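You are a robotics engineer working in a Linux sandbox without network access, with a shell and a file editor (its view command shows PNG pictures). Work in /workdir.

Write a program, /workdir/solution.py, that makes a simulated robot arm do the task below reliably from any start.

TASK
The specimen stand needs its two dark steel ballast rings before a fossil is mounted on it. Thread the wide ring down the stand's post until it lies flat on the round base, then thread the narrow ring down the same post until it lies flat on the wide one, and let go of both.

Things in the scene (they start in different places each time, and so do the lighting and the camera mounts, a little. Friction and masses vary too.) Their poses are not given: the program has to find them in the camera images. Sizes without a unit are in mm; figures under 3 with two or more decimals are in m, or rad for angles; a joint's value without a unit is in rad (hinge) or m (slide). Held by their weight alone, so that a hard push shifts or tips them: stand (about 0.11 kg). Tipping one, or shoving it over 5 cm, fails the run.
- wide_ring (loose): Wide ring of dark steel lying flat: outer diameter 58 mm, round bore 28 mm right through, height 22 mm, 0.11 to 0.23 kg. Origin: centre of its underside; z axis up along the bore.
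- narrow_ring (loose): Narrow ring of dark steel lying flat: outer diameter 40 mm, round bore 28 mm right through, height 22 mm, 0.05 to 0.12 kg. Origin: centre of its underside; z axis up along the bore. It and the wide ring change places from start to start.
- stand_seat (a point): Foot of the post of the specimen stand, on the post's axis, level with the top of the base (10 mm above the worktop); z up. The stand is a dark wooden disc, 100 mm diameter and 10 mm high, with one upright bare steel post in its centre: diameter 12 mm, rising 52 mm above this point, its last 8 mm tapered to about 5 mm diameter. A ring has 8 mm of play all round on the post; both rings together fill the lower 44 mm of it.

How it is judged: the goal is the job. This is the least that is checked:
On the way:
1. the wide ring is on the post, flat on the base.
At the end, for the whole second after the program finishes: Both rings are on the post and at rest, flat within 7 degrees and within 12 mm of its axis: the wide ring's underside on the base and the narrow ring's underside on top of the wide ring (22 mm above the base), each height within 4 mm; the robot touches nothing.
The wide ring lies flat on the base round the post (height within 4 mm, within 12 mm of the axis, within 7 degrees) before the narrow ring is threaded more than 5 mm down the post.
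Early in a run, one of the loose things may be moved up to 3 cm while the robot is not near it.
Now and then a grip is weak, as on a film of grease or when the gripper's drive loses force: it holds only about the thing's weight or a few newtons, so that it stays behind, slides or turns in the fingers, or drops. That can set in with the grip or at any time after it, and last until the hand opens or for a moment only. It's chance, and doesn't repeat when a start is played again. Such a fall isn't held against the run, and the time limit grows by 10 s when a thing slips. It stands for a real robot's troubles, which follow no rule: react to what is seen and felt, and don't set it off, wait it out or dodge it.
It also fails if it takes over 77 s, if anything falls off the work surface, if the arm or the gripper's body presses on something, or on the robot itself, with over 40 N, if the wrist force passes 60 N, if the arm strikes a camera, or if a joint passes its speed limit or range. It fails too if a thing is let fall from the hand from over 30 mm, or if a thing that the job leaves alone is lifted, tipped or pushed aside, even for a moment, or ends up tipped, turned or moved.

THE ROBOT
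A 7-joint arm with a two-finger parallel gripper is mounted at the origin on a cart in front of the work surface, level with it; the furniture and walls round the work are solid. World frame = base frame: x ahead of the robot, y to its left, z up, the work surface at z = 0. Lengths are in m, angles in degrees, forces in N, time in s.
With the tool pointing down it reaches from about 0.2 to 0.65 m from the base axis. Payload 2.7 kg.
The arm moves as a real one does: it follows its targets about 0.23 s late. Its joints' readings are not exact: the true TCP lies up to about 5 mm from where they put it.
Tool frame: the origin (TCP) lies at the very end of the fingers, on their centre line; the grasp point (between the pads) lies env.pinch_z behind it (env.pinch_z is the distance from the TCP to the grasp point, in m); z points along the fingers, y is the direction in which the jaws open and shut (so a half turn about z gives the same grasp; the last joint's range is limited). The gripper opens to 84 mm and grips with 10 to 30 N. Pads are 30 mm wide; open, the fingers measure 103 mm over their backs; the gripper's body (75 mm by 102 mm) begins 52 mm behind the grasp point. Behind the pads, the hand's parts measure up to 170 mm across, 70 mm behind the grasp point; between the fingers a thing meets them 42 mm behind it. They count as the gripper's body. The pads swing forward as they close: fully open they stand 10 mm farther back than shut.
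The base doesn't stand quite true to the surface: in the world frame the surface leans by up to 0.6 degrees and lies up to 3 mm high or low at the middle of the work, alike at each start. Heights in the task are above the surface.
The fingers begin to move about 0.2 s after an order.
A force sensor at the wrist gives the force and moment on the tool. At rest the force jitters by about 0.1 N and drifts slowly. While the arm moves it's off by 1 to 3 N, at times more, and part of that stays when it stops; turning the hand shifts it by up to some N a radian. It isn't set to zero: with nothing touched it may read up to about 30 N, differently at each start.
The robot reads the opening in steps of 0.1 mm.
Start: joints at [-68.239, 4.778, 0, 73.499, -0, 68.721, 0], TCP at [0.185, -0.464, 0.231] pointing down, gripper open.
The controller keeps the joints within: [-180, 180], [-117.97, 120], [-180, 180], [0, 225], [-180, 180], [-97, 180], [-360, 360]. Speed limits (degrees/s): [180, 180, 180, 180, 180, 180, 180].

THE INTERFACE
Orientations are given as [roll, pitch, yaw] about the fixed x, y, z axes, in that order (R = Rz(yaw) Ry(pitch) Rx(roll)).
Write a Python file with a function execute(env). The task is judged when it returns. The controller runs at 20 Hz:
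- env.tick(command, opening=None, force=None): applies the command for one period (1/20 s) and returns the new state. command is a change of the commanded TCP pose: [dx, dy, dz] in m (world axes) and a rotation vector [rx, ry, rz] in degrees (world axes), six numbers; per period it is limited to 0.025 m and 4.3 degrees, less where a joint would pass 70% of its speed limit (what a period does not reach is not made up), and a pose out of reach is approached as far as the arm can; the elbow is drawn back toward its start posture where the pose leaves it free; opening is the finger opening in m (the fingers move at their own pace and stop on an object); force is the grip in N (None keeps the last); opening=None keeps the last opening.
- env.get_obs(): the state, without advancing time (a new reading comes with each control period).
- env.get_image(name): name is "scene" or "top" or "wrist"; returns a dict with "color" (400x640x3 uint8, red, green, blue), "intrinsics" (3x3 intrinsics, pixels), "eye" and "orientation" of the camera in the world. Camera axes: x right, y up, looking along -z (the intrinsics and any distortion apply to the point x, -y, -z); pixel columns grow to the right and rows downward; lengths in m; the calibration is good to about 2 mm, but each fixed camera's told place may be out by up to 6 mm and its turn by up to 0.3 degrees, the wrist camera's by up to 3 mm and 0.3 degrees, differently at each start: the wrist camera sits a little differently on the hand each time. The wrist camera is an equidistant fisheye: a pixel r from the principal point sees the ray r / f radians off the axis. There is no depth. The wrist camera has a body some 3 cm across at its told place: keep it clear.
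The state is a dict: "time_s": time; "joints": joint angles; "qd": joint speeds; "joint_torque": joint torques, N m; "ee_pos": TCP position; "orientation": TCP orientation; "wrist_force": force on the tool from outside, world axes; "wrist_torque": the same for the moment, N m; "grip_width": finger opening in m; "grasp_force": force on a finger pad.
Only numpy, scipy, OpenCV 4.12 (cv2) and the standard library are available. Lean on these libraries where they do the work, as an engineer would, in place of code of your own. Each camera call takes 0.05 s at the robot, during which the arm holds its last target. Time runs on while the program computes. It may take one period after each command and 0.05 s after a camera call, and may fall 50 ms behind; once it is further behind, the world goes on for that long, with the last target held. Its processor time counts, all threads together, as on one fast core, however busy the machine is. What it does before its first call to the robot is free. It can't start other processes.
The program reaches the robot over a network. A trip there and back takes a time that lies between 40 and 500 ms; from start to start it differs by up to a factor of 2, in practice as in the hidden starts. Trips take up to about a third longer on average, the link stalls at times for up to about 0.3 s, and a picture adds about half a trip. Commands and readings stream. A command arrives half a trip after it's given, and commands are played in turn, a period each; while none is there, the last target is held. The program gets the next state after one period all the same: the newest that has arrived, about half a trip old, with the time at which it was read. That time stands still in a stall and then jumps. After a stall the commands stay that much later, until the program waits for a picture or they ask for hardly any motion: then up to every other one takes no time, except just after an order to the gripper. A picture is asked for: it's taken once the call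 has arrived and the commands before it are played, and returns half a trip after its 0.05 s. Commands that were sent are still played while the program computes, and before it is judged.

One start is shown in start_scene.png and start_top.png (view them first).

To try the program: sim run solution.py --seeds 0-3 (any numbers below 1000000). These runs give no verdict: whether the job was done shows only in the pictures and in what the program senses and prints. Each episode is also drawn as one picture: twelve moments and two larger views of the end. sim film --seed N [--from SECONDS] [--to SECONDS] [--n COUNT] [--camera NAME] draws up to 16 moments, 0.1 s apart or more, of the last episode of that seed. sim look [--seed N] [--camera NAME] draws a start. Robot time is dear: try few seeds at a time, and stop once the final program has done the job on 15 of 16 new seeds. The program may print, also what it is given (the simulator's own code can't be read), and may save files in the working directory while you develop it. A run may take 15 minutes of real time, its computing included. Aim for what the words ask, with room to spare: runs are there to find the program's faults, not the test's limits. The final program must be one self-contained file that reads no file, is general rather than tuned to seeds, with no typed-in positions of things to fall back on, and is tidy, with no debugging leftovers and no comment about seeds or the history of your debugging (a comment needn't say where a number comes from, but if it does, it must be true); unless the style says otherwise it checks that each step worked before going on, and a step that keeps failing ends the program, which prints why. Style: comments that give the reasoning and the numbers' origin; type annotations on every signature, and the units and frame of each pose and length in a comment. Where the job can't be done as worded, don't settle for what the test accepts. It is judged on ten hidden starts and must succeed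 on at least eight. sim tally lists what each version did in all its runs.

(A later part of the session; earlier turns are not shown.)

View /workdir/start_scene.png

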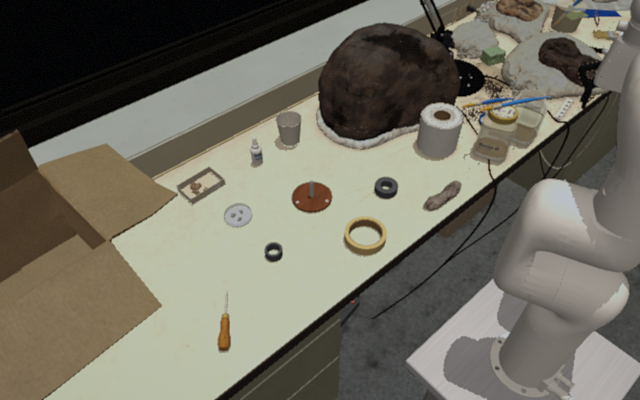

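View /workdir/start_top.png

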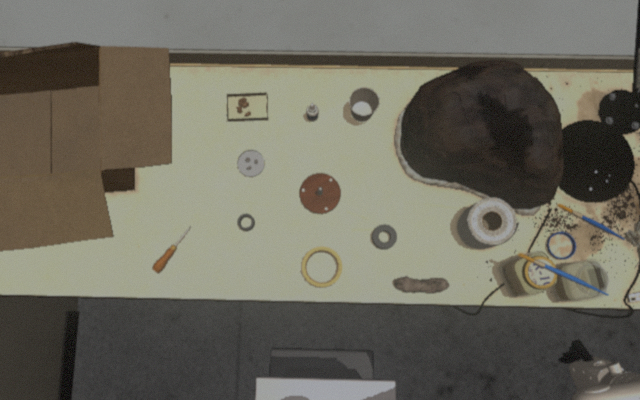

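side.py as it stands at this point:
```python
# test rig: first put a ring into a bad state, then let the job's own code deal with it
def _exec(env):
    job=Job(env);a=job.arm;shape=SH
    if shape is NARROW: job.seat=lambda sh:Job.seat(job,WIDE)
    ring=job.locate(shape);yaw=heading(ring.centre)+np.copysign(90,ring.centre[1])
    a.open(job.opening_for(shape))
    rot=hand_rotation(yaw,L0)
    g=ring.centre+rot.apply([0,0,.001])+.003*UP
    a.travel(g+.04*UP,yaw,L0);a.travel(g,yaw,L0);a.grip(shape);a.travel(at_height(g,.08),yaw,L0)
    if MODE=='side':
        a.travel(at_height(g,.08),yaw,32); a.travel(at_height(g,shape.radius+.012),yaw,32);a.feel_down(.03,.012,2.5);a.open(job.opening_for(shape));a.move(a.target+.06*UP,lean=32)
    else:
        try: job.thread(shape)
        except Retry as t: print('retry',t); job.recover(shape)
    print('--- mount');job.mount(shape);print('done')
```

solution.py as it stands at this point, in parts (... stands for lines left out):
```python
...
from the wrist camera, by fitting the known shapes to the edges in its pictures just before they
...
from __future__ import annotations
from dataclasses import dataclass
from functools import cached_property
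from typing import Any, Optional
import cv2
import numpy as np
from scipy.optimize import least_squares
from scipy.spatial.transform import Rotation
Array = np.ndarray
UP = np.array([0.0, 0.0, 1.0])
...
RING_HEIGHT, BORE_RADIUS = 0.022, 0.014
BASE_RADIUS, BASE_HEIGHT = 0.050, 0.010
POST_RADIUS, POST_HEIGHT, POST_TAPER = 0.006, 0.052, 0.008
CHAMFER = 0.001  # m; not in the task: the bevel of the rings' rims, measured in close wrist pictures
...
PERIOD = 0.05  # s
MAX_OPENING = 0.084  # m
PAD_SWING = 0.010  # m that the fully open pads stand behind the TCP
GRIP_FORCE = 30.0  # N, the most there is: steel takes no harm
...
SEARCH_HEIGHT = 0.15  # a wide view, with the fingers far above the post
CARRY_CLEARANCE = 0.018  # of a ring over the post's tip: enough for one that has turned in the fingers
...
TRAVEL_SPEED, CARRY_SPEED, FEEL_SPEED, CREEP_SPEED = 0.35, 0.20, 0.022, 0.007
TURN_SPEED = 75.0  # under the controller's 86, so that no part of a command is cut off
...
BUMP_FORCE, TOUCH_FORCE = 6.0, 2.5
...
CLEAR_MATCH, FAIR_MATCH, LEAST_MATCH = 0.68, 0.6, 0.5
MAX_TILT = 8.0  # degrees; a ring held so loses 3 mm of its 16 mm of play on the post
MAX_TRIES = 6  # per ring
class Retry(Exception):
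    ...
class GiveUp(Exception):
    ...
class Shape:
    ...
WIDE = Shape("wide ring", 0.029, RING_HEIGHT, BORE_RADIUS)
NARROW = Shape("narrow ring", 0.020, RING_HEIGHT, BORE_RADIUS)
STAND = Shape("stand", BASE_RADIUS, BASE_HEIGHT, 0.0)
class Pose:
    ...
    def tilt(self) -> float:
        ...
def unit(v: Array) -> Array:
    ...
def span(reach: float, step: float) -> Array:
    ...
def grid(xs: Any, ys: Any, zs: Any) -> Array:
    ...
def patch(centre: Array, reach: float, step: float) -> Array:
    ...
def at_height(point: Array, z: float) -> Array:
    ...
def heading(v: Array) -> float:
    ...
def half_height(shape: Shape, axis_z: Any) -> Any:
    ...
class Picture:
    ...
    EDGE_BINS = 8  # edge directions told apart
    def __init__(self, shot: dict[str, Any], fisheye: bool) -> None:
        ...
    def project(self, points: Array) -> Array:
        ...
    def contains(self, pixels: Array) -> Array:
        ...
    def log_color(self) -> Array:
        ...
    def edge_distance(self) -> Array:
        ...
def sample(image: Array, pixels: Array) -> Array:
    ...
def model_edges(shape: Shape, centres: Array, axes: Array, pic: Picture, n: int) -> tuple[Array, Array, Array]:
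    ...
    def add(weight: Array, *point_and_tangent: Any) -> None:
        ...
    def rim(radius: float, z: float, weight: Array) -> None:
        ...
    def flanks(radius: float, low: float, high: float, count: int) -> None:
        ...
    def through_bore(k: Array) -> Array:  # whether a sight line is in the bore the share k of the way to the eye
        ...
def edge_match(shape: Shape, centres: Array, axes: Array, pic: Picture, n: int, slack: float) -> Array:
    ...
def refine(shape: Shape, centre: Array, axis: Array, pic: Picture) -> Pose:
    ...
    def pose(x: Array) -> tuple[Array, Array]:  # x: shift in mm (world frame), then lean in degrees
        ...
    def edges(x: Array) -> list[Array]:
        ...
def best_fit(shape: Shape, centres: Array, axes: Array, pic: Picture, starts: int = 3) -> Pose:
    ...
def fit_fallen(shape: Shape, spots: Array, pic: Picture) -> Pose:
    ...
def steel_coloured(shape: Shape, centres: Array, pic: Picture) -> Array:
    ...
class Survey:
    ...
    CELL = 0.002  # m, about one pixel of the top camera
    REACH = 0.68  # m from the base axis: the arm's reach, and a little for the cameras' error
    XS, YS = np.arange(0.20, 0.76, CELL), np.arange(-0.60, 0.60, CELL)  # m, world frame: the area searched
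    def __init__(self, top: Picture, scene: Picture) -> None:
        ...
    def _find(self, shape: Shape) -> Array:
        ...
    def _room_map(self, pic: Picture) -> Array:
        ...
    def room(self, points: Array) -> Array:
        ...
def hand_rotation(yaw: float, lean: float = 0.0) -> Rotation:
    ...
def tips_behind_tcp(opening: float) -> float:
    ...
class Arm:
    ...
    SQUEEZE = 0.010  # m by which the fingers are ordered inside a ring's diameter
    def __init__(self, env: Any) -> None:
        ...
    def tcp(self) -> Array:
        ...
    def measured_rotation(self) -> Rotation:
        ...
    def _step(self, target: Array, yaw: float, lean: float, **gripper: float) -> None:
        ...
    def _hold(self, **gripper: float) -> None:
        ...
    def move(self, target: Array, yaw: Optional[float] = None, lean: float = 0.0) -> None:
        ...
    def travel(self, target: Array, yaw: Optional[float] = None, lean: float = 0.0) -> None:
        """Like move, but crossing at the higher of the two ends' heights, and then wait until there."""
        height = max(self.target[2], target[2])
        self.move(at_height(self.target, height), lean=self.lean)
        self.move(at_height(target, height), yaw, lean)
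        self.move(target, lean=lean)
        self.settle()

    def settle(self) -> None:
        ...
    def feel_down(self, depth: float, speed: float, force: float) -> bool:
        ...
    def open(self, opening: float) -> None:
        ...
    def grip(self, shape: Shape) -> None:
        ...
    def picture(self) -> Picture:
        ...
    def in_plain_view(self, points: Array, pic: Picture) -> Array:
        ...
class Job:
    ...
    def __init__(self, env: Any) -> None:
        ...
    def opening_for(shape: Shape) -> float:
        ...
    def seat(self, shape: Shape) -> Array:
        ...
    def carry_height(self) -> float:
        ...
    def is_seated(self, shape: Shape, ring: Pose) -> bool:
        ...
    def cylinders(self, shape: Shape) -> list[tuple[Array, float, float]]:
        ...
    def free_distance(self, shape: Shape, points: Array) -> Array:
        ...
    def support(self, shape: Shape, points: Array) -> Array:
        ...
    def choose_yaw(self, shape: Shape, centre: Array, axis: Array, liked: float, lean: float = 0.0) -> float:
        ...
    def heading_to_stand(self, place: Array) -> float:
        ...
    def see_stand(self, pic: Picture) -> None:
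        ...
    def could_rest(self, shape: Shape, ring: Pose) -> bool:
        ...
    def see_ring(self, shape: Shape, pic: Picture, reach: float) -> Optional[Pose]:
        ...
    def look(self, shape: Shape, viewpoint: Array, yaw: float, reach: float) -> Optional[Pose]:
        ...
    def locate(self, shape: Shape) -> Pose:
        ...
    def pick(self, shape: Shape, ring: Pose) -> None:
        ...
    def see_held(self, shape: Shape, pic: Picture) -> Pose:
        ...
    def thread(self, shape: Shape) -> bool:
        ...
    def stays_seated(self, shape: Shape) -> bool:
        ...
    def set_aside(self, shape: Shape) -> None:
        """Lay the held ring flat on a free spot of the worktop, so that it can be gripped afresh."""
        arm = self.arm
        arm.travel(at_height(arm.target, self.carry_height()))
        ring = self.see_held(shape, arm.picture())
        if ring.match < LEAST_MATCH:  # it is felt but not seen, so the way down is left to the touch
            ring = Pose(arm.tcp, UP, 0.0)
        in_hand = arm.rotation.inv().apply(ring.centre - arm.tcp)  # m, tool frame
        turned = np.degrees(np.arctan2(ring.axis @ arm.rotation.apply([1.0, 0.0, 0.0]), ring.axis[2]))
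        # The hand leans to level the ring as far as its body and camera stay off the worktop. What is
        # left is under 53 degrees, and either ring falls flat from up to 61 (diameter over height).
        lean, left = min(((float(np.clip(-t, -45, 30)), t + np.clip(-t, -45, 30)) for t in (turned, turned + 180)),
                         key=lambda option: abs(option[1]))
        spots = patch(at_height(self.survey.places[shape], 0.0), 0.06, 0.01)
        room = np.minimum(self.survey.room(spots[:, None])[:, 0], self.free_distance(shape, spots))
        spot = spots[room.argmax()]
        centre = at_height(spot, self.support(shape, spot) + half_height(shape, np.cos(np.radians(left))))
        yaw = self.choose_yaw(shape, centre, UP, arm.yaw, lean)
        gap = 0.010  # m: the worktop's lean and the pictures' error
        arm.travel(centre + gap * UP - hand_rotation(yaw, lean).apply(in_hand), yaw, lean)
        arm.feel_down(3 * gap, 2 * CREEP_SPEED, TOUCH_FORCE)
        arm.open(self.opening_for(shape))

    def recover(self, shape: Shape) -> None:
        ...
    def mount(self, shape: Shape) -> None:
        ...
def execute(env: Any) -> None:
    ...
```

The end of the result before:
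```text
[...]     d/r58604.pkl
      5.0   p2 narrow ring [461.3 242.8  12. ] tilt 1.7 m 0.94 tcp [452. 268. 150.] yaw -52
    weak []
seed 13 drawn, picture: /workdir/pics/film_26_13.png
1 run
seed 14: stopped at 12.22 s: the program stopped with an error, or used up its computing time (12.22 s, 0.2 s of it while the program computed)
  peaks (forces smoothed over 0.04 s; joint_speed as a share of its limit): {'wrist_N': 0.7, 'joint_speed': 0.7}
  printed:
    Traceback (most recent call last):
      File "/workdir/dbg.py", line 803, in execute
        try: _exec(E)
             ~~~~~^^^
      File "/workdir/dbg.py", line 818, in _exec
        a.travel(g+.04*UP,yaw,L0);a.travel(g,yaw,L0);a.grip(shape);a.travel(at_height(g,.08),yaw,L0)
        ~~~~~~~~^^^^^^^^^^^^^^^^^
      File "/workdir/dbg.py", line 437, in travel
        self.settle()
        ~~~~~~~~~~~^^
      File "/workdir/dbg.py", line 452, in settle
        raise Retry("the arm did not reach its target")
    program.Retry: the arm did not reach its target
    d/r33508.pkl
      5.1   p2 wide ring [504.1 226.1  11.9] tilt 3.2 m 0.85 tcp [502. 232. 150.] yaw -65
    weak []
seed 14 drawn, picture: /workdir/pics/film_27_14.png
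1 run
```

```bash
cd /workdir; python3 - <<'E'
import pickle,numpy as np
np.set_printoptions(precision=0,suppress=True,linewidth=220)
for f in('58604',):
  for o in pickle.load(open('d/r%s.pkl'%f,'rb'))['log'][::4]:
    if 5.5<o['time_s']<10.5: print('%.1f'%o['time_s'],o['ee_pos']*1e3,o['orientation'],o['joints'],o['qd'])
E
```

```text
5.6 [452. 268. 150.] [-180.   -0.  -52.] [10. 14. 22. 71. -6. 58. 87.] [ 5. -1. -5. -0.  2. -0. -1.]
5.8 [452. 268. 150.] [180.  -0. -52.] [12. 14. 21. 71. -6. 58. 86.] [ 7. -1. -7. -0.  2. -0. -2.]
6.0 [452. 268. 150.] [180.  -0. -52.] [13. 14. 19. 71. -5. 58. 86.] [ 7. -1. -7. -0.  2. -0. -2.]
6.2 [452. 268. 150.] [-180.   -0.  -51.] [14. 14. 18. 71. -5. 58. 85.] [ 6. -1. -6. -1. -1. -1. -8.]
6.4 [452. 267. 150.] [-180.   -1.  -47.] [15. 14. 17. 71. -6. 57. 82.] [  6.  -2.  -4.  -2.  -5.  -2. -18.]
6.6 [453. 267. 150.] [-180.   -3.  -42.] [17. 13. 16. 70. -7. 57. 78.] [  6.  -4.  -3.  -6.  -8.  -6. -27.]
6.8 [453. 266. 150.] [-180.   -4.  -36.] [17. 13. 16. 69. -9. 55. 73.] [  5.  -6.  -3.  -9. -10. -10. -34.]
7.0 [454. 264. 150.] [-180.   -7.  -24.] [ 18.  11.  15.  66. -11.  52.  64.] [  3.  -8.  -2. -13.  -8. -15. -35.]
7.2 [454. 263. 150.] [-180.   -9.  -16.] [ 19.   9.  15.  63. -12.  49.  57.] [  1. -10.  -2. -17.  -6. -22. -43.]
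7.4 [455. 262. 150.] [-180.  -12.   -5.] [ 19.   7.  14.  59. -13.  43.  46.] [ -1. -14.  -3. -25.   0. -33. -62.]
7.6 [455. 260. 150.] [-180.  -16.    8.] [ 18.   4.  13.  53. -12.  36.  32.] [ -3. -13.  -4. -27.  17. -39. -84.]
7.8 [455. 259. 149.] [-180.  -19.   22.] [18.  2. 13. 49. -6. 28. 13.] [  -5.  -10.   -3.  -23.   48.  -36. -112.]
8.0 [455. 257. 150.] [-179.  -22.   34.] [ 17.   0.  12.  45.   7.  23. -11.] [  -3.   -4.   -2.  -11.   72.  -17. -123.]
8.2 [456. 254. 150.] [-179.  -25.   45.] [ 16.  -0.  12.  44.  22.  22. -37.] [  -3.    1.   -4.    1.   76.    7. -125.]
8.4 [457. 251. 149.] [-179.  -28.   57.] [ 15.   0.  10.  46.  37.  26. -62.] [  -7.    6.   -9.   12.   60.   32. -120.]
8.6 [458. 250. 148.] [-178.  -31.   69.] [ 13.   2.   8.  49.  45.  34. -83.] [-11.  13. -11.  20.  27.  47. -89.]
8.8 [459. 249. 149.] [-178.  -35.   80.] [ 11.   6.   6.  53.  48.  43. -98.] [-12.  19.  -7.  26.   3.  48. -60.]
9.0 [460. 248. 149.] [-177.  -37.   90.] [   9.   10.    5.   59.   48.   53. -108.] [-10.  21.  -3.  28.  -7.  43. -39.]
9.2 [460. 247. 150.] [-177.  -40.   98.] [   7.   14.    5.   64.   46.   60. -114.] [ -8.  20.   0.  26. -10.  34. -25.]
9.4 [460. 245. 150.] [-177.  -41.  104.] [   6.   17.    6.   69.   44.   66. -118.] [ -6.  14.   2.  19.  -8.  22. -14.]
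9.6 [461. 245. 150.] [-177.  -42.  107.] [   5.   20.    6.   72.   43.   69. -120.] [-3.  6.  2.  8. -4.  9. -5.]
9.8 [461. 245. 143.] [-177.  -43.  108.] [   4.   21.    6.   72.   42.   69. -121.] [-1.  9.  3. -2.  1. -9. -9.]
10.0 [461. 245. 114.] [-177.  -43.  108.] [   4.   24.    7.   72.   43.   66. -123.] [ -1.  19.   3.  -5.   4. -19. -15.]
10.2 [461. 245.  75.] [-177.  -43.  108.] [   4.   28.    8.   71.   44.   63. -126.] [ -1.  17.   3.  -2.   3. -15. -11.]
10.4 [460. 245.  57.] [-177.  -43.  108.] [   4.   30.    8.   71.   44.   61. -128.] [-2.  4.  3. -0. -0. -4. -2.]
```

```bash
cd /workdir; python3 - <<'E'
s=open('solution.py').read()
def rep(a,b):
    global s
    assert s.count(a)==1,a
    s=s.replace(a,b)
rep('''        """Like move, but crossing at the higher of the two ends' heights, and then wait until there."""''',
'''        """Like move, but crossing at the higher of the two ends' heights, and then wait until there.

        The hand crosses and turns upright: a leaning hand that turns sweeps past the wrist's singularity."""''')
rep('''        self.move(at_height(target, height), yaw, lean)
''','''        self.move(self.target)
        self.move(at_height(target, height), yaw)
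        self.move(self.target, lean=lean)
''')
open('solution.py','w').write(s)
t=open('side.py').read()
t=t.replace("a.travel(g,yaw,L0);a.grip(shape);a.travel(at_height(g,.08),yaw,L0)","a.move(g,yaw,L0);a.settle();a.grip(shape);a.move(at_height(g,.08),yaw,L0)")
open('side.py','w').write(t)
E
mk(){ cat solution.py wrap.py side.py > dbg.py; echo "$1" >> dbg.py; }
mk "SH,L0,MODE=NARROW,-45,'side'"; sim run dbg.py --seeds 13
```

```text
seed 13: stopped at 13.98 s: the program stopped with an error, or used up its computing time (13.98 s, 0.2 s of it while the program computed)
  peaks (forces smoothed over 0.04 s; joint_speed as a share of its limit): {'wrist_N': 2.82, 'joint_speed': 0.42}
  printed:
    Traceback (most recent call last):
      File "/workdir/dbg.py", line 807, in execute
        try: _exec(E)
             ~~~~~^^^
      File "/workdir/dbg.py", line 824, in _exec
        a.travel(at_height(g,.08),yaw,32); a.travel(at_height(g,shape.radius+.012),yaw,32);a.feel_down(.03,.012,2.5);a.open(job.opening_for(shape));a.move(a.target+.06*UP,lean=32)
        ~~~~~~~~^^^^^^^^^^^^^^^^^^^^^^^^^
      File "/workdir/dbg.py", line 437, in travel
        self.move(self.target)
        ~~~~~~~~~^^^^^^^^^^^^^
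      File "/workdir/dbg.py", line 429, in move
        self._step(pose[:3], pose[3], pose[4])
        ~~~~~~~~~~^^^^^^^^^^^^^^^^^^^^^^^^^^^^
      File "/workdir/dbg.py", line 413, in _step
        raise Retry(f"the {shape.name} slipped out of the fingers")
    program.Retry: the narrow ring slipped out of the fingers
    d/r58604.pkl
      5.0   p2 narrow ring [461.3 242.8  12. ] tilt 1.7 m 0.94 tcp [452. 268. 150.] yaw -52
    weak ['13.3:7N@z15']
seed 13 drawn, picture: /workdir/pics/film_28_13.png
1 run
```

```bash
cd /workdir; cat > side.py <<'E'
def _exec(env):
    job=Job(env);a=job.arm;shape=SH
    if shape is NARROW: job.seat=lambda sh:Job.seat(job,WIDE)
    ring=job.locate(shape);yaw=heading(ring.centre)+np.copysign(90,ring.centre[1])
    a.open(job.opening_for(shape))
    g=ring.centre+hand_rotation(yaw,L0).apply([0,0,.004])+.003*UP
    try:
        a.travel(g+.04*UP,yaw,L0);a.move(g,yaw,L0);a.settle();a.grip(shape);a.move(at_height(g,.06),yaw,L0)
        a.move(a.target,lean=32); a.move(at_height(g,shape.radius+.012),lean=32);a.settle();a.feel_down(.03,.012,2.5);a.open(job.opening_for(shape));a.move(a.target+.06*UP,lean=32)
    except Retry as t: print('retry',t); job.recover(shape)
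    print('--- mount');job.mount(shape);print('done')
E
mk(){ cat solution.py wrap.py side.py > dbg.py; echo "$1" >> dbg.py; }
mk "SH,L0=NARROW,-45"; sim run dbg.py --seeds 13;mk "SH,L0=WIDE,-45"; sim run dbg.py --seeds 3
```

```text
seed 13: ran (59.85 s, 1.45 s of it while the program computed)
  peaks (forces smoothed over 0.04 s; joint_speed as a share of its limit): {'wrist_N': 20.91, 'joint_speed': 0.49}
  printed:
    d/r58604.pkl
      5.0   p2 narrow ring [461.3 242.8  12.1] tilt 1.7 m 0.93 tcp [452. 268. 150.] yaw -52
     17.8   feel 30.0 went 9.5 True maxF 6.1 w 38.5 gf 30.6
     19.0 --- mount
     24.1   p3 narrow ring [456.1 256.6  16.5] tilt 15.6 m 0.33 tcp [461.3 242.8 150.1] yaw -49
     24.1   p3 narrow ring [456.6 255.1  17.9] tilt 86.7 m 0.82 tcp [461.3 242.8 150.1] yaw -49
     26.4   p4 narrow ring [459.3 251.6  25.6] tilt 8.0 m 0.33 tcp [456.6 255.1  50.6] yaw -60
     26.4   p4 narrow ring [457.9 254.9  22.4] tilt 87.8 m 0.79 tcp [456.6 255.1  50.6] yaw -60
     29.4   feel 41.4 went 41.4 False maxF 1.1 w 60.0 gf 0.0
     30.7 Trying again: the narrow ring was picked up tilted
     31.3   p5 narrow ring [455.9 257.9  92.3] tilt 3.9 m 0.36 tcp [457.7 254.7  79.7] yaw -60
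     31.3   p5 narrow ring [457.2 253.4  94.2] tilt 89.5 m 0.72 tcp [457.7 254.7  79.7] yaw -60
     38.0   feel 30.0 went 7.0 True maxF 9.4 w 39.4 gf 35.6
     43.9   p6 narrow ring [480.7 209.2  12.6] tilt 1.5 m 0.93 tcp [477.7 226.7 150. ] yaw -50
     46.0   p7 narrow ring [480.7 210.3  14.1] tilt 0.6 m 0.86 tcp [480.6 209.1  36.1] yaw -50
     48.2   feel 29.2 went 29.2 False maxF 1.3 w 60.0 gf 0.0
     51.1   p8 stand [608.5  60.5   8.3] tilt 0.0 m 0.98 tcp [584.8  98.4  79.6] yaw -50
     51.1   p8 narrow ring [584.   97.7  87.2] tilt 0.1 m 0.81 tcp [584.8  98.4  79.6] yaw -50
     55.5   feel 58.9 went 58.9 False maxF 1.1 w 37.9 gf 31.7
     56.2   feel 9.0 went 2.8 True maxF 4.5 w 37.9 gf 32.0
     58.1   p9 stand [607.9  60.3   7.1] tilt 0.0 m 0.92 tcp [608.5  60.4 150. ] yaw -50
     58.1   p9 narrow ring [609.3  59.2  25.1] tilt 0.5 m 0.82 tcp [608.5  60.4 150. ] yaw -50
     58.1 done
    weak ['18.3:19N@z22']
seed 13 drawn, picture: /workdir/pics/film_29_13.png
1 run
seed 3: ran (61.32 s, 1.57 s of it while the program computed)
  peaks (forces smoothed over 0.04 s; joint_speed as a share of its limit): {'wrist_N': 11.7, 'joint_speed': 0.49}
  printed:
    d/r98088.pkl
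      4.5   p2 wide ring [ 481.7 -196.3    9.1] tilt 3.9 m 0.85 tcp [ 503.9 -196.   150. ] yaw 76
     17.4   feel 30.0 went 12.3 True maxF 5.9 w 55.4 gf 38.2
     18.4 --- mount
     23.6   p3 wide ring [ 487.  -206.7   22.8] tilt 3.5 m 0.19 tcp [ 481.7 -196.3  150. ] yaw 70
     23.6   p3 wide ring [ 483.9 -213.1   26.4] tilt 89.7 m 0.71 tcp [ 481.7 -196.3  150. ] yaw 70
     26.0   p4 wide ring [ 485.6 -208.4   33.1] tilt 11.7 m 0.24 tcp [ 483.8 -213.1   67.5] yaw 60
     26.0   p4 wide ring [ 483.9 -211.7   29.8] tilt 89.5 m 0.72 tcp [ 483.8 -213.1   67.5] yaw 60
     29.4   feel 53.4 went 53.4 False maxF 1.1 w 78.0 gf 0.0
     30.6 Trying again: the wide ring was picked up tilted
     31.2   p5 wide ring [ 479.5 -219.1   92.2] tilt 6.7 m 0.38 tcp [ 483.4 -211.5   79.4] yaw 60
     31.2   p5 wide ring [ 483.6 -211.5   95.5] tilt 88.8 m 0.65 tcp [ 483.4 -211.5   79.4] yaw 60
     37.9   feel 30.0 went 8.2 True maxF 6.9 w 57.5 gf 39.2
     44.2   p6 wide ring [ 502.8 -189.2   10.2] tilt 4.3 m 0.88 tcp [ 499.9 -206.7  150. ] yaw 76
     46.8   p7 wide ring [ 505.4 -189.5   12.7] tilt 2.7 m 0.80 tcp [ 502.7 -189.2   35.4] yaw 120
     49.5   feel 32.4 went 32.4 False maxF 1.0 w 78.0 gf 0.0
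     52.4   p8 stand [548.2 -16.    6.8] tilt 0.0 m 0.92 tcp [570.  -55.   79.3] yaw 120
     52.4   p8 wide ring [569.4 -54.7  90. ] tilt 2.5 m 0.71 tcp [570.  -55.   79.3] yaw 120
     57.0   feel 63.2 went 63.2 False maxF 1.4 w 56.3 gf 31.8
     57.7   feel 9.0 went 2.6 True maxF 3.8 w 56.3 gf 32.2
     59.6   p9 stand [548.6 -16.6   5.3] tilt 0.0 m 0.92 tcp [548.2 -16.  150. ] yaw 120
     59.6   p9 wide ring [548.4 -15.8  24.5] tilt 1.5 m 0.77 tcp [548.2 -16.  150. ] yaw 120
     59.6 done
    weak []
seed 3 drawn, picture: /workdir/pics/film_30_3.png
1 run
```

```bash
cd /workdir; sim film --seed 3 --from 26 --to 41 --n 12; python3 - <<'E'
s=open('solution.py').read()
s=s.replace("gap = 0.010  # m: the worktop's","gap = 0.008  # m: the worktop's").replace("arm.feel_down(3 * gap, 2 * CREEP_SPEED","arm.feel_down(3 * gap, 1.5 * CREEP_SPEED")
open('solution.py','w').write(s)
E
mk(){ cat solution.py wrap.py inj.py > dbg.py; echo "PLAN=$1" >> dbg.py; }
mk "{'wide ring':(.003,.06),'narrow ring':(.003,.07)}"; sim run dbg.py --seeds 3
mk "{'wide ring':(.003,1)}"; sim run dbg.py --seeds 15
mk "{'narrow ring':(.003,1)}"; sim run dbg.py --seeds 16

```

```text
picture: /workdir/pics/part_0_3.png
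seed 3: ran (43.61 s, 1.8 s of it while the program computed)
  peaks (forces smoothed over 0.04 s; joint_speed as a share of its limit): {'wrist_N': 11.98, 'joint_speed': 0.5}
  printed:
    d/r98088.pkl
      4.5   p2 wide ring [ 481.8 -196.3    9.1] tilt 4.2 m 0.85 tcp [ 504. -196.  150.] yaw 76
      6.8   p3 wide ring [ 481.9 -195.3   12.5] tilt 2.1 m 0.78 tcp [ 481.7 -196.3   34.2] yaw 60
      9.2   feel 31.5 went 31.5 False maxF 1.3 w 78.0 gf 0.0
     10.6 Trying again: the wide ring slipped out of the fingers
     12.5   p4 wide ring [ 481.2 -195.1    9.4] tilt 4.0 m 0.85 tcp [ 481.6 -195.2  150. ] yaw 70
     14.4   p5 wide ring [ 481.2 -194.5   12.6] tilt 1.8 m 0.79 tcp [ 481.1 -195.2   34.5] yaw 60
     16.7   feel 31.6 went 31.6 False maxF 1.4 w 78.0 gf 0.0
     19.6   p6 stand [546.4 -15.4   6.4] tilt 0.0 m 0.94 tcp [525.  -55.   79.5] yaw 60
     19.6   p6 wide ring [525.  -54.8  89.7] tilt 1.4 m 0.71 tcp [525.  -55.   79.5] yaw 60
     21.9 INJECT [546.9 -15.6  59.1]
     22.7 Trying again: the wide ring slipped out of the fingers
     24.5   p7 stand [549.6 -18.7   5. ] tilt 0.0 m 0.93 tcp [546.9 -15.7 150. ] yaw 60
     24.5   p7 wide ring [556.4 -22.7  24.2] tilt 1.4 m 0.74 tcp [546.9 -15.7 150. ] yaw 60
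     24.5 The wide ring is in its place.
     27.8   p8 narrow ring [450.  215.7   7.9] tilt 4.3 m 0.85 tcp [450.  207.9 150. ] yaw -66
     30.0   p9 narrow ring [450.4 214.6  13. ] tilt 2.1 m 0.81 tcp [449.9 215.6  32.4] yaw -70
     32.1   feel 26.7 went 26.7 False maxF 1.0 w 60.0 gf 0.0
     35.4   p10 stand [551.3 -14.5   6.9] tilt 0.0 m 0.94 tcp [533.9  23.5  79.7] yaw -70
     35.4   p10 narrow ring [534.   23.8  87.1] tilt 2.1 m 0.74 tcp [533.9  23.5  79.7] yaw -70
     37.3 INJECT [551.5 -14.7  69. ]
     38.0 Trying again: the narrow ring slipped out of the fingers
     39.7   p11 stand [551.2 -14.1   5. ] tilt 0.0 m 0.93 tcp [551.5 -14.8 150. ] yaw -70
     39.7   p11 narrow ring [557.3 -14.9  47.4] tilt 1.6 m 0.29 tcp [551.5 -14.8 150. ] yaw -70
     39.7   p11 narrow ring [549.7   8.    4.4] tilt 17.8 m 0.27 tcp [551.5 -14.8 150. ] yaw -70
     39.7   p11 narrow ring [527.4 -80.7  18.8] tilt 80.0 m 0.40 tcp [551.5 -14.8 150. ] yaw -70
     41.9   p12 stand [555.4 -12.7   4.1] tilt 0.0 m 0.71 tcp [431.6 -11.6 150. ] yaw -92
     41.9   p12 narrow ring [560.1 -13.8  45.1] tilt 1.3 m 0.78 tcp [431.6 -11.6 150. ] yaw -92
     41.9 The narrow ring is in its place.
    weak ['10.0:11N@z3']
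seed 3 drawn, picture: /workdir/pics/film_31_3.png
1 run
seed 15: ran (32.57 s, 1.02 s of it while the program computed)
  peaks (forces smoothed over 0.04 s; joint_speed as a share of its limit): {'wrist_N': 5.3, 'joint_speed': 0.49}
  printed:
    d/r84842.pkl
      4.7   p2 wide ring [487.5 162.7  14. ] tilt 2.3 m 0.89 tcp [496. 188. 150.] yaw -52
      6.9   p3 wide ring [486.7 163.1  14.6] tilt 0.9 m 0.86 tcp [487.5 162.6  38.2] yaw -40
      9.5   feel 33.4 went 33.4 False maxF 1.1 w 78.0 gf 0.0
     12.1   p4 stand [597.6  58.7   8. ] tilt 0.0 m 0.97 tcp [561.1  90.9  79.4] yaw -40
     12.1   p4 wide ring [563.5  92.8  89.8] tilt 0.2 m 0.85 tcp [561.1  90.9  79.4] yaw -40
     12.8 INJECT [595.6  56.8  80. ]
     13.5 Trying again: the wide ring slipped out of the fingers
     15.1   p5 stand [594.3  52.8   7. ] tilt 0.0 m 0.95 tcp [595.6  56.8 150. ] yaw -40
     15.1   p5 wide ring [590.1  45.3  24.2] tilt 1.2 m 0.80 tcp [595.6  56.8 150. ] yaw -40
     15.1 The wide ring is in its place.
     17.7   p6 narrow ring [ 477.1 -125.3   11.1] tilt 1.7 m 0.88 tcp [ 480.1 -117.9  150. ] yaw 56
     19.9   p7 narrow ring [ 477.9 -125.1   12.9] tilt 1.3 m 0.87 tcp [ 477.1 -125.3   34.7] yaw 60
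     22.0   feel 29.0 went 29.0 False maxF 1.3 w 60.0 gf 0.0
     25.1   p8 stand [591.4  50.8   7.9] tilt 0.0 m 0.96 tcp [555.   30.2  81.6] yaw 30
     25.1   p8 narrow ring [554.5  33.4  91. ] tilt 0.7 m 0.76 tcp [555.   30.2  81.6] yaw 30
     28.6   feel 41.1 went 41.1 False maxF 1.2 w 38.4 gf 30.8
     29.1   feel 9.0 went 1.1 True maxF 4.4 w 38.4 gf 31.2
     30.9   p9 stand [590.3  50.2   6.9] tilt 0.0 m 0.93 tcp [591.4  50.8 150. ] yaw 30
     30.9   p9 narrow ring [594.1  53.8  43.3] tilt 3.9 m 0.60 tcp [591.4  50.8 150. ] yaw 30
     30.9 The narrow ring is in its place.
    weak []
seed 15 drawn, picture: /workdir/pics/film_32_15.png
1 run
seed 16: ran (32.76 s, 1.06 s of it while the program computed)
  peaks (forces smoothed over 0.04 s; joint_speed as a share of its limit): {'wrist_N': 6.65, 'joint_speed': 0.48}
  printed:
    d/r92580.pkl
      3.9   p2 wide ring [ 445.9 -110.7   12. ] tilt 1.7 m 0.90 tcp [ 443.9 -140.   150. ] yaw 47
      6.2   p3 wide ring [ 445.4 -110.8   13.3] tilt 0.8 m 0.81 tcp [ 445.8 -110.7   35.8] yaw 40
      8.4   feel 32.4 went 32.4 False maxF 1.0 w 78.0 gf 0.0
     11.2   p4 stand [583.3   7.6   8.2] tilt 0.0 m 0.96 tcp [547.2 -20.9  79.5] yaw 40
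     11.2   p4 wide ring [546.6 -20.1  89.8] tilt 0.5 m 0.71 tcp [547.2 -20.9  79.5] yaw 40
     15.6   feel 61.6 went 61.6 False maxF 1.5 w 56.1 gf 31.6
     16.3   feel 9.0 went 2.5 True maxF 3.8 w 56.1 gf 32.0
     18.1   p5 stand [582.9   7.    7.2] tilt 0.0 m 0.94 tcp [583.3   7.6 150. ] yaw 40
     18.1   p5 wide ring [584.1   7.1  24.3] tilt 0.7 m 0.75 tcp [583.3   7.6 150. ] yaw 40
     18.1 The wide ring is in its place.
     20.9   p6 narrow ring [501.7 174.7  13. ] tilt 2.7 m 0.92 tcp [498. 168. 150.] yaw -62
     23.1   p7 narrow ring [502.1 174.5  14.6] tilt 1.3 m 0.84 tcp [501.7 174.7  36.9] yaw -60
     25.2   feel 29.6 went 29.6 False maxF 1.0 w 60.0 gf 0.0
     28.1   p8 stand [585.4  12.5   8.4] tilt 0.0 m 0.97 tcp [560.1  46.   81.9] yaw -60
     28.1   p8 narrow ring [560.7  46.5  89.3] tilt 0.9 m 0.83 tcp [560.1  46.   81.9] yaw -60
     28.8 INJECT [584.3  13.1  82.2]
     29.5 Trying again: the narrow ring slipped out of the fingers
     31.1   p9 stand [584.7  12.9   7.4] tilt 0.0 m 0.95 tcp [585.   11.9 150. ] yaw -60
     31.1   p9 narrow ring [585.2   7.2  48.6] tilt 0.6 m 0.69 tcp [585.   11.9 150. ] yaw -60
     31.1 The narrow ring is in its place.
    weak ['16.6:17N@z16', '29.1:18N@z82']
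seed 16 drawn, picture: /workdir/pics/film_33_16.png
1 run
```

View /workdir/pics/part_0_3.png

```bash
cd /workdir; sed -n '360,720p' solution.py
```

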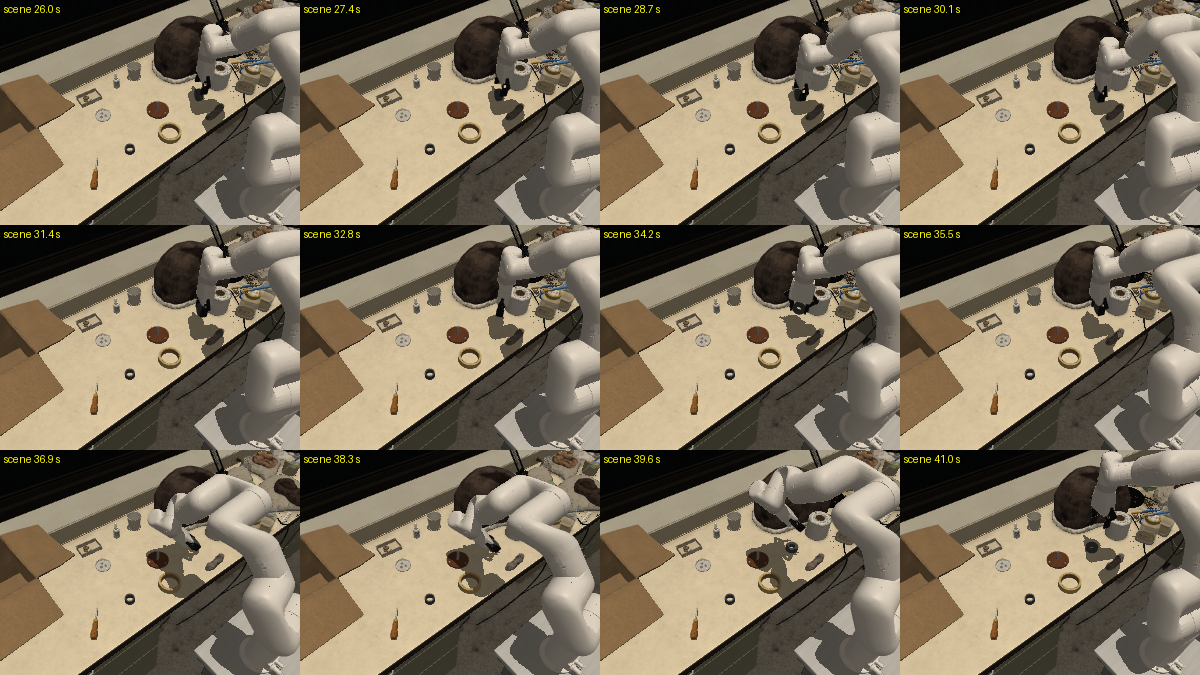

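```text
        A point is free if either camera sees bare worktop behind it, which tells tall things from flat ones."""
        return np.max([sample(room, pic.project(points)) * np.linalg.norm(points - pic.eye, axis=-1) / pic.focal
                       for pic, room in zip(self.views, self._room_maps)], axis=0)


# ---- The arm -------------------------------------------------------------------------------------
def hand_rotation(yaw: float, lean: float = 0.0) -> Rotation:
    """Tool frame to world frame for a hand that points down, with its camera's side facing `yaw`.

    `lean` tips the hand's upper end toward that side, about the jaws' axis. Both in degrees."""
    return Rotation.from_euler("xyz", [180, lean, yaw], degrees=True)


def tips_behind_tcp(opening: float) -> float:
    """How far (m) the fingertips stand behind the TCP at an opening (m). They swing on an arc, near a parabola."""
    return PAD_SWING * (opening / MAX_OPENING) ** 2


class Arm:
    """Smooth and guarded moves, with a watch on the grip."""
    SQUEEZE = 0.010  # m by which the fingers are ordered inside a ring's diameter

    def __init__(self, env: Any) -> None:
        self.env = env
        self.state = env.get_obs()
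        self.target = np.array(self.state["ee_pos"])  # commanded TCP, m, world frame
        self.yaw, self.lean = float(self.state["orientation"][2]), 0.0  # commanded, degrees
        self.rotation = self.measured_rotation  # commanded, tool frame to world frame
        self.held: Optional[Shape] = None
        self.let_go_at: Optional[Array] = None  # TCP when a ring was last in the fingers, m, world frame

    @property
    def tcp(self) -> Array:
        """Measured TCP, m, world frame."""
        return np.array(self.state["ee_pos"])

    @property
    def measured_rotation(self) -> Rotation:
        """Measured turn from the tool frame to the world frame."""
        return Rotation.from_euler("xyz", self.state["orientation"], degrees=True)

    def _step(self, target: Array, yaw: float, lean: float, **gripper: float) -> None:
        """Command a pose (TCP in m, world frame; degrees) for one period."""
        rotation = hand_rotation(yaw, lean)
        turn = rotation * self.rotation.inv()
        self.state = self.env.tick(np.r_[target - self.target, turn.as_rotvec(degrees=True)], **gripper)
        self.target, self.yaw, self.lean, self.rotation = target, yaw, lean, rotation
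        if self.held:
            self.let_go_at = self.tcp
            if self.state["grip_width"] < 2 * self.held.radius - 0.7 * self.SQUEEZE and self.state["grasp_force"] < 1:
                shape, self.held = self.held, None
                # Back off at once: on the way down, the narrowed fingers would land on the fallen ring.
                self._step(at_height(target, max(target[2], min(self.tcp[2] + 0.005, target[2] + 0.02))), yaw, lean)
                raise Retry(f"the {shape.name} slipped out of the fingers")

    def _hold(self, **gripper: float) -> None:
        """Keep the commanded pose for one period."""
        self._step(self.target, self.yaw, self.lean, **gripper)

    def move(self, target: Array, yaw: Optional[float] = None, lean: float = 0.0) -> None:
        """Send a straight move to a TCP target (m, world frame; degrees). The arm follows a little later."""
        start = np.r_[self.target, self.yaw, self.lean]
        change = np.r_[target, self.yaw if yaw is None else yaw, lean] - start
        distance = np.linalg.norm(change[:3])
        speed = CARRY_SPEED if self.held else TRAVEL_SPEED
        # A smoothstep peaks at 1.5 times its mean speed, and at 6 d / t^2, here 1.5 m/s^2.
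        duration = max(1.5 * distance / speed, 1.5 * np.linalg.norm(change[3:]) / TURN_SPEED, 2 * np.sqrt(distance))
        for t in np.linspace(0, 1, int(np.ceil(duration / PERIOD)) + 1)[1:]:
            pose = start + change * t * t * (3 - 2 * t)
            self._step(pose[:3], pose[3], pose[4])

    def travel(self, target: Array, yaw: Optional[float] = None, lean: float = 0.0) -> None:
        """Like move, but crossing at the higher of the two ends' heights, and then wait until there.

        The hand crosses and turns upright: a leaning hand that turns sweeps past the wrist's singularity."""
        height = max(self.target[2], target[2])
        self.move(at_height(self.target, height), lean=self.lean)
        self.move(self.target)
        self.move(at_height(target, height), yaw)
        self.move(self.target, lean=lean)
        self.move(target, lean=lean)
        self.settle()

    def settle(self) -> None:
        """Wait until the arm stands at its target."""
        for _ in range(40):  # 2 s: the arm's lag, a slow trip and a stall of the link
            before, then = self.tcp, self.state["time_s"]
            self._hold()
            # The TCP is watched, as the elbow drifts on for seconds. A ring's weight pulls it down by up to 1 mm.
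            slow = np.linalg.norm(self.tcp - before) < 0.005 * (self.state["time_s"] - then)
            turn = self.measured_rotation.inv() * self.rotation
            if slow and np.linalg.norm(self.tcp - self.target) < 0.002 and np.degrees(turn.magnitude()) < 0.5:
                return
        # The controller has cut off part of a command, so go on from where the arm really is.
        self.target, self.rotation = self.tcp, self.measured_rotation
        _, self.lean, self.yaw = self.state["orientation"]
        raise Retry("the arm did not reach its target")

    def feel_down(self, depth: float, speed: float, force: float) -> bool:
        """Go down from rest by `depth` (m) at `speed` (m/s), unless the force changes by `force` (N) first.

        Returns whether it did; the arm is then sent back to where the touch was felt."""
        rest = np.array(self.state["wrist_force"])
        bottom = self.target[2] - depth
        for _ in range(int(depth / speed / PERIOD) + 40):
            self._step(at_height(self.target, max(bottom, self.target[2] - speed * PERIOD)), self.yaw, self.lean)
            if np.linalg.norm(self.state["wrist_force"] - rest) > force:
                self._step(at_height(self.target, min(self.tcp[2], self.target[2] + 0.02)), self.yaw, self.lean)
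                return True
            if self.target[2] == bottom and self.tcp[2] < bottom + 0.0005:
                break
        return False

    def open(self, opening: float) -> None:
        """Let go, and wait until the fingers stand at `opening` (m)."""
        self.held = None
        for _ in range(50):
            self._hold(opening=opening)
            if abs(self.state["grip_width"] - opening) < 0.002:
                return
        raise GiveUp("the fingers do not open")

    def grip(self, shape: Shape) -> None:
        """Close on a ring and check that it is there.

        The fingers are not ordered fully shut, so that if the ring drops they cannot close on or over the post."""
        widths = []
        for _ in range(40):
            self._hold(opening=2 * shape.radius - self.SQUEEZE, force=GRIP_FORCE)
            widths.append(self.state["grip_width"])
            if len(widths) > 4 and widths[-1] < 2 * shape.radius + 0.003 and np.ptp(widths[-4:]) < 0.0003:
                break
        if abs(widths[-1] - 2 * shape.radius) > 0.005:
            raise Retry(f"the fingers stopped {widths[-1] * 1000:.0f} mm apart, which is not the {shape.name}")
        if self.state["grasp_force"] < GRIP_FORCE / 2:
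            raise Retry(f"the grip on the {shape.name} is only {self.state['grasp_force']:.0f} N")
        self.held = shape

    def picture(self) -> Picture:
        """A picture from the wrist camera."""
        return Picture(self.env.get_image("wrist"), fisheye=True)

    def in_plain_view(self, points: Array, pic: Picture) -> Array:
        """Which points (m, world frame) show ahead of the fingers or between them, and not behind the hand."""
        half = self.state["grip_width"] / 2
        # Tool frame, m: the pads' front corners, and the gripper body's front edge.
        corners = [(0.015, -half, 0.0), (0.015, half, 0.0), (0.038, 0.0, -0.071)]
        left, right, body = pic.project(self.tcp + self.rotation.apply(corners))
        col, row = pic.project(points).T
        margin = 20  # pixels, about a distant ring's radius
        between = (col > left[0] + 1.5 * margin) & (col < right[0] - 1.5 * margin) & (row < body[1] - margin)
        return (row < left[1] - margin) | between


# ---- The job -------------------------------------------------------------------------------------
class Job:
    """Finds, picks, threads and checks the rings."""

    def __init__(self, env: Any) -> None:
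        self.survey = Survey(*(Picture(env.get_image(name), fisheye=False) for name in ("top", "scene")))
        self.arm = Arm(env)
        self.places = dict(self.survey.places)  # centres as last known, m, world frame

    @staticmethod
    def opening_for(shape: Shape) -> float:
        """Opening (m) that leaves 10 mm on each side of a ring: thrice the wrist camera's error."""
        return 2 * shape.radius + 0.020

    def seat(self, shape: Shape) -> Array:
        """Where a ring's centre belongs (m, world frame)."""
        below = RING_HEIGHT if shape is NARROW else 0.0
        return self.places[STAND] + (BASE_HEIGHT / 2 + below + RING_HEIGHT / 2) * UP

    def carry_height(self) -> float:
        """Height of the TCP (m, world frame) at which a held ring passes over the post."""
        return self.places[STAND][2] + BASE_HEIGHT / 2 + POST_HEIGHT + CARRY_CLEARANCE

    def is_seated(self, shape: Shape, ring: Pose) -> bool:
        """Whether a ring lies in its place.

        On the post its centre is within 8 mm of the axis and off it at least 26 mm away, and at the wrong
        level it is 22 mm too high or low. The bounds lie between, with room for the pictures' error."""
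        offset = ring.centre - self.seat(shape)
        return bool(np.hypot(*offset[:2]) < 0.014 and abs(offset[2]) < 0.008 and ring.tilt < 7)

    def cylinders(self, shape: Shape) -> list[tuple[Array, float, float]]:
        """The base, the ring other than `shape`, and the post: centre, radius and top of each (m, world frame)."""
        other = NARROW if shape is WIDE else WIDE
        stand, ring = self.places[STAND], self.places[other]
        return [(stand, BASE_RADIUS, stand[2] + BASE_HEIGHT / 2), (ring, other.radius, ring[2] + RING_HEIGHT / 2),
                (stand, POST_RADIUS, stand[2] + BASE_HEIGHT / 2 + POST_HEIGHT)]

    def free_distance(self, shape: Shape, points: Array) -> Array:
        """Distance (m) of points (m, world frame) from the stand and from the ring other than `shape`."""
        return np.min([np.maximum(np.linalg.norm((points - centre)[..., :2], axis=-1) - radius, points[..., 2] - top)
                       for centre, radius, top in self.cylinders(shape)], axis=0)

    def support(self, shape: Shape, points: Array) -> Array:
        """Height (m, world frame) of what a ring would lie on at each of the points (m, world frame)."""
        worktop = self.places[STAND][2] - BASE_HEIGHT / 2
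        return np.max([np.where(np.linalg.norm((points - centre)[..., :2], axis=-1) < radius, top, worktop)
                       for centre, radius, top in self.cylinders(shape)[:2]], axis=0)

    def choose_yaw(self, shape: Shape, centre: Array, axis: Array, liked: float, lean: float = 0.0) -> float:
        """Yaw (degrees) with room for the hand round a ring (m, world frame), near `liked` if there is a choice."""
        side = self.opening_for(shape) / 2
        # Balls that stand for the hand: x, y, z in the tool frame from the ring's centre, and radius (m).
        balls = np.array([(x, s * (side + 0.005), 0.0, 0.005) for x in (-0.011, 0.0, 0.011) for s in (-1, 1)]  # pads
                         + [(0.0, s * (side + 0.012), -0.035, 0.014) for s in (-1, 1)]  # fingers
                         + [(0.0, s * 0.065, -0.080, 0.022) for s in (-1, 1)]  # knuckles
                         + [(0.0, 0.0, -0.100, 0.045), (0.0, 0.0, -0.200, 0.050)]  # body and wrist
                         + [(0.083, 0.0, -0.105, 0.020)])  # wrist camera, from its told place
        yaws = np.arange(-170.0, 171.0, 10.0)
        points = centre + np.array([hand_rotation(yaw, lean).apply(balls[:, :3]) for yaw in yaws])
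        jaws = np.array([hand_rotation(yaw).apply([0.0, 1.0, 0.0]) for yaw in yaws])
        # Costs in mm^2 of margin given up. The clutter is known to 10 mm, the things far better.
        cost = (np.maximum(0.018 + balls[:, 3] - self.survey.room(points), 0) ** 2).sum(1) * 1e6
        cost += (np.maximum(0.006 + balls[:, 3] - self.free_distance(shape, points), 0) ** 2).sum(1) * 4e6
        cost += 2000 * (jaws @ axis) ** 2  # a tilted ring is gripped where its sides are upright
        # The hand leans only sideways: toward the base the wrist is singular, and away from it reach runs out.
        cost += 10 * (lean * np.cos(np.radians(yaws - heading(centre)))) ** 2
        cost += 3 * ((yaws - liked) / 30) ** 2
        return float(yaws[cost.argmin()])

    def heading_to_stand(self, place: Array) -> float:
        """Yaw (degrees) that turns the camera from a place (m, world frame) toward the stand, if it is not there."""
        way = self.places[STAND] - place
        return heading(way) if np.hypot(*way[:2]) > 0.1 else self.arm.yaw

    def see_stand(self, pic: Picture) -> None:
        """Bring the stand's place up to date. The search covers a move of 30 mm and the survey's error."""
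        stand = best_fit(STAND, patch(self.places[STAND], 0.045, 0.003), UP, pic)
        if stand.match < LEAST_MATCH or abs(stand.centre[2] - BASE_HEIGHT / 2) > 0.015:
            raise Retry("the wrist camera does not show the stand")
        self.places[STAND] = stand.centre

    def could_rest(self, shape: Shape, ring: Pose) -> bool:
        """Whether a pose is neither in the air nor sunk into something, as a false match's mostly is."""
        support = self.support(shape, ring.centre)
        lowest = ring.centre[2] - half_height(shape, ring.axis[2])
        return bool(ring.centre[2] - RING_HEIGHT / 2 > support - 0.012 and lowest < support + 0.022)

    def see_ring(self, shape: Shape, pic: Picture, reach: float) -> Optional[Pose]:
        """A ring that is seated, or flat near its last known place, or any way up within `reach` (m) of that."""
        place = self.places[shape]
        if np.hypot(*(place - self.places[STAND])[:2]) < BASE_RADIUS:
            ring = best_fit(shape, patch(self.seat(shape), 0.009, 0.003), UP, pic)
            if ring.match > LEAST_MATCH and self.is_seated(shape, ring):
                return ring
        ring = best_fit(shape, patch(place, 0.045, 0.003), UP, pic)
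        if ring.match > CLEAR_MATCH and self.could_rest(shape, ring):
            return ring
        spots = patch(place, reach, 0.005)
        spots[:, 2] = self.support(shape, spots)
        centres = spots + RING_HEIGHT / 2 * UP
        spots = spots[self.arm.in_plain_view(centres, pic) & steel_coloured(shape, centres, pic)
                      & (self.survey.room(spots[:, None])[:, 0] > 0.005)]
        fits = [ring, fit_fallen(shape, spots, pic)] if len(spots) else [ring]
        return max((fit for fit in fits if fit.match > FAIR_MATCH and self.could_rest(shape, fit)),
                   key=lambda fit: fit.match, default=None)

    def look(self, shape: Shape, viewpoint: Array, yaw: float, reach: float) -> Optional[Pose]:
        """Look for a ring within `reach` (m) of its last known place, from over a point (m, world frame)."""
        self.arm.travel(at_height(viewpoint, SEARCH_HEIGHT), yaw)
        pic = self.arm.picture()
        if np.hypot(*(self.places[shape] - self.places[STAND])[:2]) < BASE_RADIUS + shape.radius:
            self.see_stand(pic)  # a ring that fell here may have shifted it
        return self.see_ring(shape, pic, reach)

    def locate(self, shape: Shape) -> Pose:
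        """Look for a ring from above, and then from three sides, where the hand's shadow falls elsewhere."""
        place = self.places[shape]
        ring = self.look(shape, place, self.heading_to_stand(place), 0.12)
        for side in heading(place) + np.array([180, 105, -105]):  # degrees; none is farther from the robot
            if ring is None:
                # The picture is widest along the jaws' axis, so that is turned toward the place.
                yaw = min(((side + turn) % 360 - 180 for turn in (90, 270)), key=lambda y: abs(y - self.arm.yaw))
                ring = self.look(shape, place + hand_rotation(side).apply([0.12, 0.0, 0.0]), yaw, 0.2)
        if ring is None:
            raise GiveUp(f"the {shape.name} is nowhere to be seen")
        self.places[shape] = ring.centre
        return ring

    def pick(self, shape: Shape, ring: Pose) -> None:
        """Take a closer look at a ring, grip it across its diameter and lift it above the post's height."""
        arm = self.arm
        yaw = self.choose_yaw(shape, ring.centre, ring.axis, self.heading_to_stand(ring.centre))
        arm.open(self.opening_for(shape))
        top = ring.centre[2] + half_height(shape, ring.axis[2])
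        arm.travel(at_height(ring.centre, top + 0.012), yaw)  # m of room for the error of the far look
        ring = self.see_ring(shape, arm.picture(), 0.015)
        if ring is None:
            raise Retry(f"the {shape.name} is not under the hand")
        self.places[shape] = ring.centre
        # The closed tips end 5 mm under the centre, so 6 mm over what a flat ring lies on, or deeper if it stands.
        depth = 0.005 + 0.006 * (1 - ring.axis[2] ** 2)
        grasp = ring.centre - (depth + tips_behind_tcp(2 * shape.radius)) * UP
        arm.travel(at_height(grasp, arm.target[2]))
        if arm.feel_down(arm.target[2] - grasp[2], FEEL_SPEED, BUMP_FORCE):
            if arm.target[2] > grasp[2] + 0.005:
                raise Retry(f"a finger met something beside the {shape.name}")
            arm.move(arm.target + 0.003 * UP)  # room for the pads to swing forward
        arm.grip(shape)
        arm.move(at_height(arm.target, self.carry_height()))
        if ring.tilt > MAX_TILT:
            raise Retry(f"the {shape.name} was picked up tilted")

    def see_held(self, shape: Shape, pic: Picture) -> Pose:
        """The ring in the fingers, where it can only have slid along the pads and turned about the jaws' axis."""
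        hand = self.arm.rotation
        centres = self.arm.tcp + hand.apply(grid(span(0.012, 0.003), [0.0], span(0.018, 0.003) - 0.006))
        for turns in ([0], range(-90, 90, 10)):  # degrees
            axes = (hand * Rotation.from_euler("y", np.c_[turns], degrees=True)).apply(UP)
            ring = best_fit(shape, centres[:, None], axes, pic)
            if ring.match > CLEAR_MATCH:
                break
        return ring

    def thread(self, shape: Shape) -> bool:
        """Carry the held ring to the stand, lower it down the post and let go.

        Returns whether it was felt to land at the right height, still in the fingers."""
        arm = self.arm
        yaw = self.choose_yaw(shape, self.seat(shape), UP, arm.yaw)
        # From 45 mm short of the post the held ring hides next to none of the base.
        arm.travel(at_height(self.places[STAND], arm.target[2]) - hand_rotation(yaw).apply([0.045, 0.0, 0.0]), yaw)
        pic = arm.picture()
        self.see_stand(pic)
        ring = self.see_held(shape, pic)
        if ring.match < LEAST_MATCH:
            raise Retry(f"the {shape.name} is not to be seen in the fingers")
        # A ring whose centre has slid past the fingertips is barely held.
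        if ring.tilt > MAX_TILT or ring.centre[2] < arm.tcp[2] + tips_behind_tcp(2 * shape.radius) - 0.003:
            raise Retry(f"the {shape.name} sits badly in the fingers")
        way = self.seat(shape) - ring.centre
        arm.travel(arm.target + at_height(way, 0.0))
        gap = 0.004  # m left for the creep: twice the error seen in the pictures' heights
        seated_height = arm.target[2] + way[2]  # of the TCP
        landed = (arm.feel_down(-way[2] - gap, FEEL_SPEED, BUMP_FORCE)
                  or arm.feel_down(gap + 0.005, CREEP_SPEED, TOUCH_FORCE))
        too_high = arm.target[2] - seated_height
        if too_high > 0.012:  # more than the ring can have slid down the pads
            raise Retry(f"the {shape.name} met something on its way down the post")
        self.places[shape] = self.seat(shape)
        arm.open(self.opening_for(shape))
        return landed and too_high < gap

    def stays_seated(self, shape: Shape) -> bool:
        """Rise clear of a ring that was felt to land, and see that nothing speaks against it.

        In shade the narrow ring cannot be told from the wide one, and then the touch has to do."""
        ring = self.look(shape, self.places[shape], self.arm.yaw, 0.0)
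        return ring is None or ring.match < CLEAR_MATCH or self.is_seated(shape, ring)

    def set_aside(self, shape: Shape) -> None:
        """Lay the held ring flat on a free spot of the worktop, so that it can be gripped afresh."""
        arm = self.arm
        arm.travel(at_height(arm.target, self.carry_height()))
        ring = self.see_held(shape, arm.picture())
        if ring.match < LEAST_MATCH:  # it is felt but not seen, so the way down is left to the touch
            ring = Pose(arm.tcp, UP, 0.0)
```

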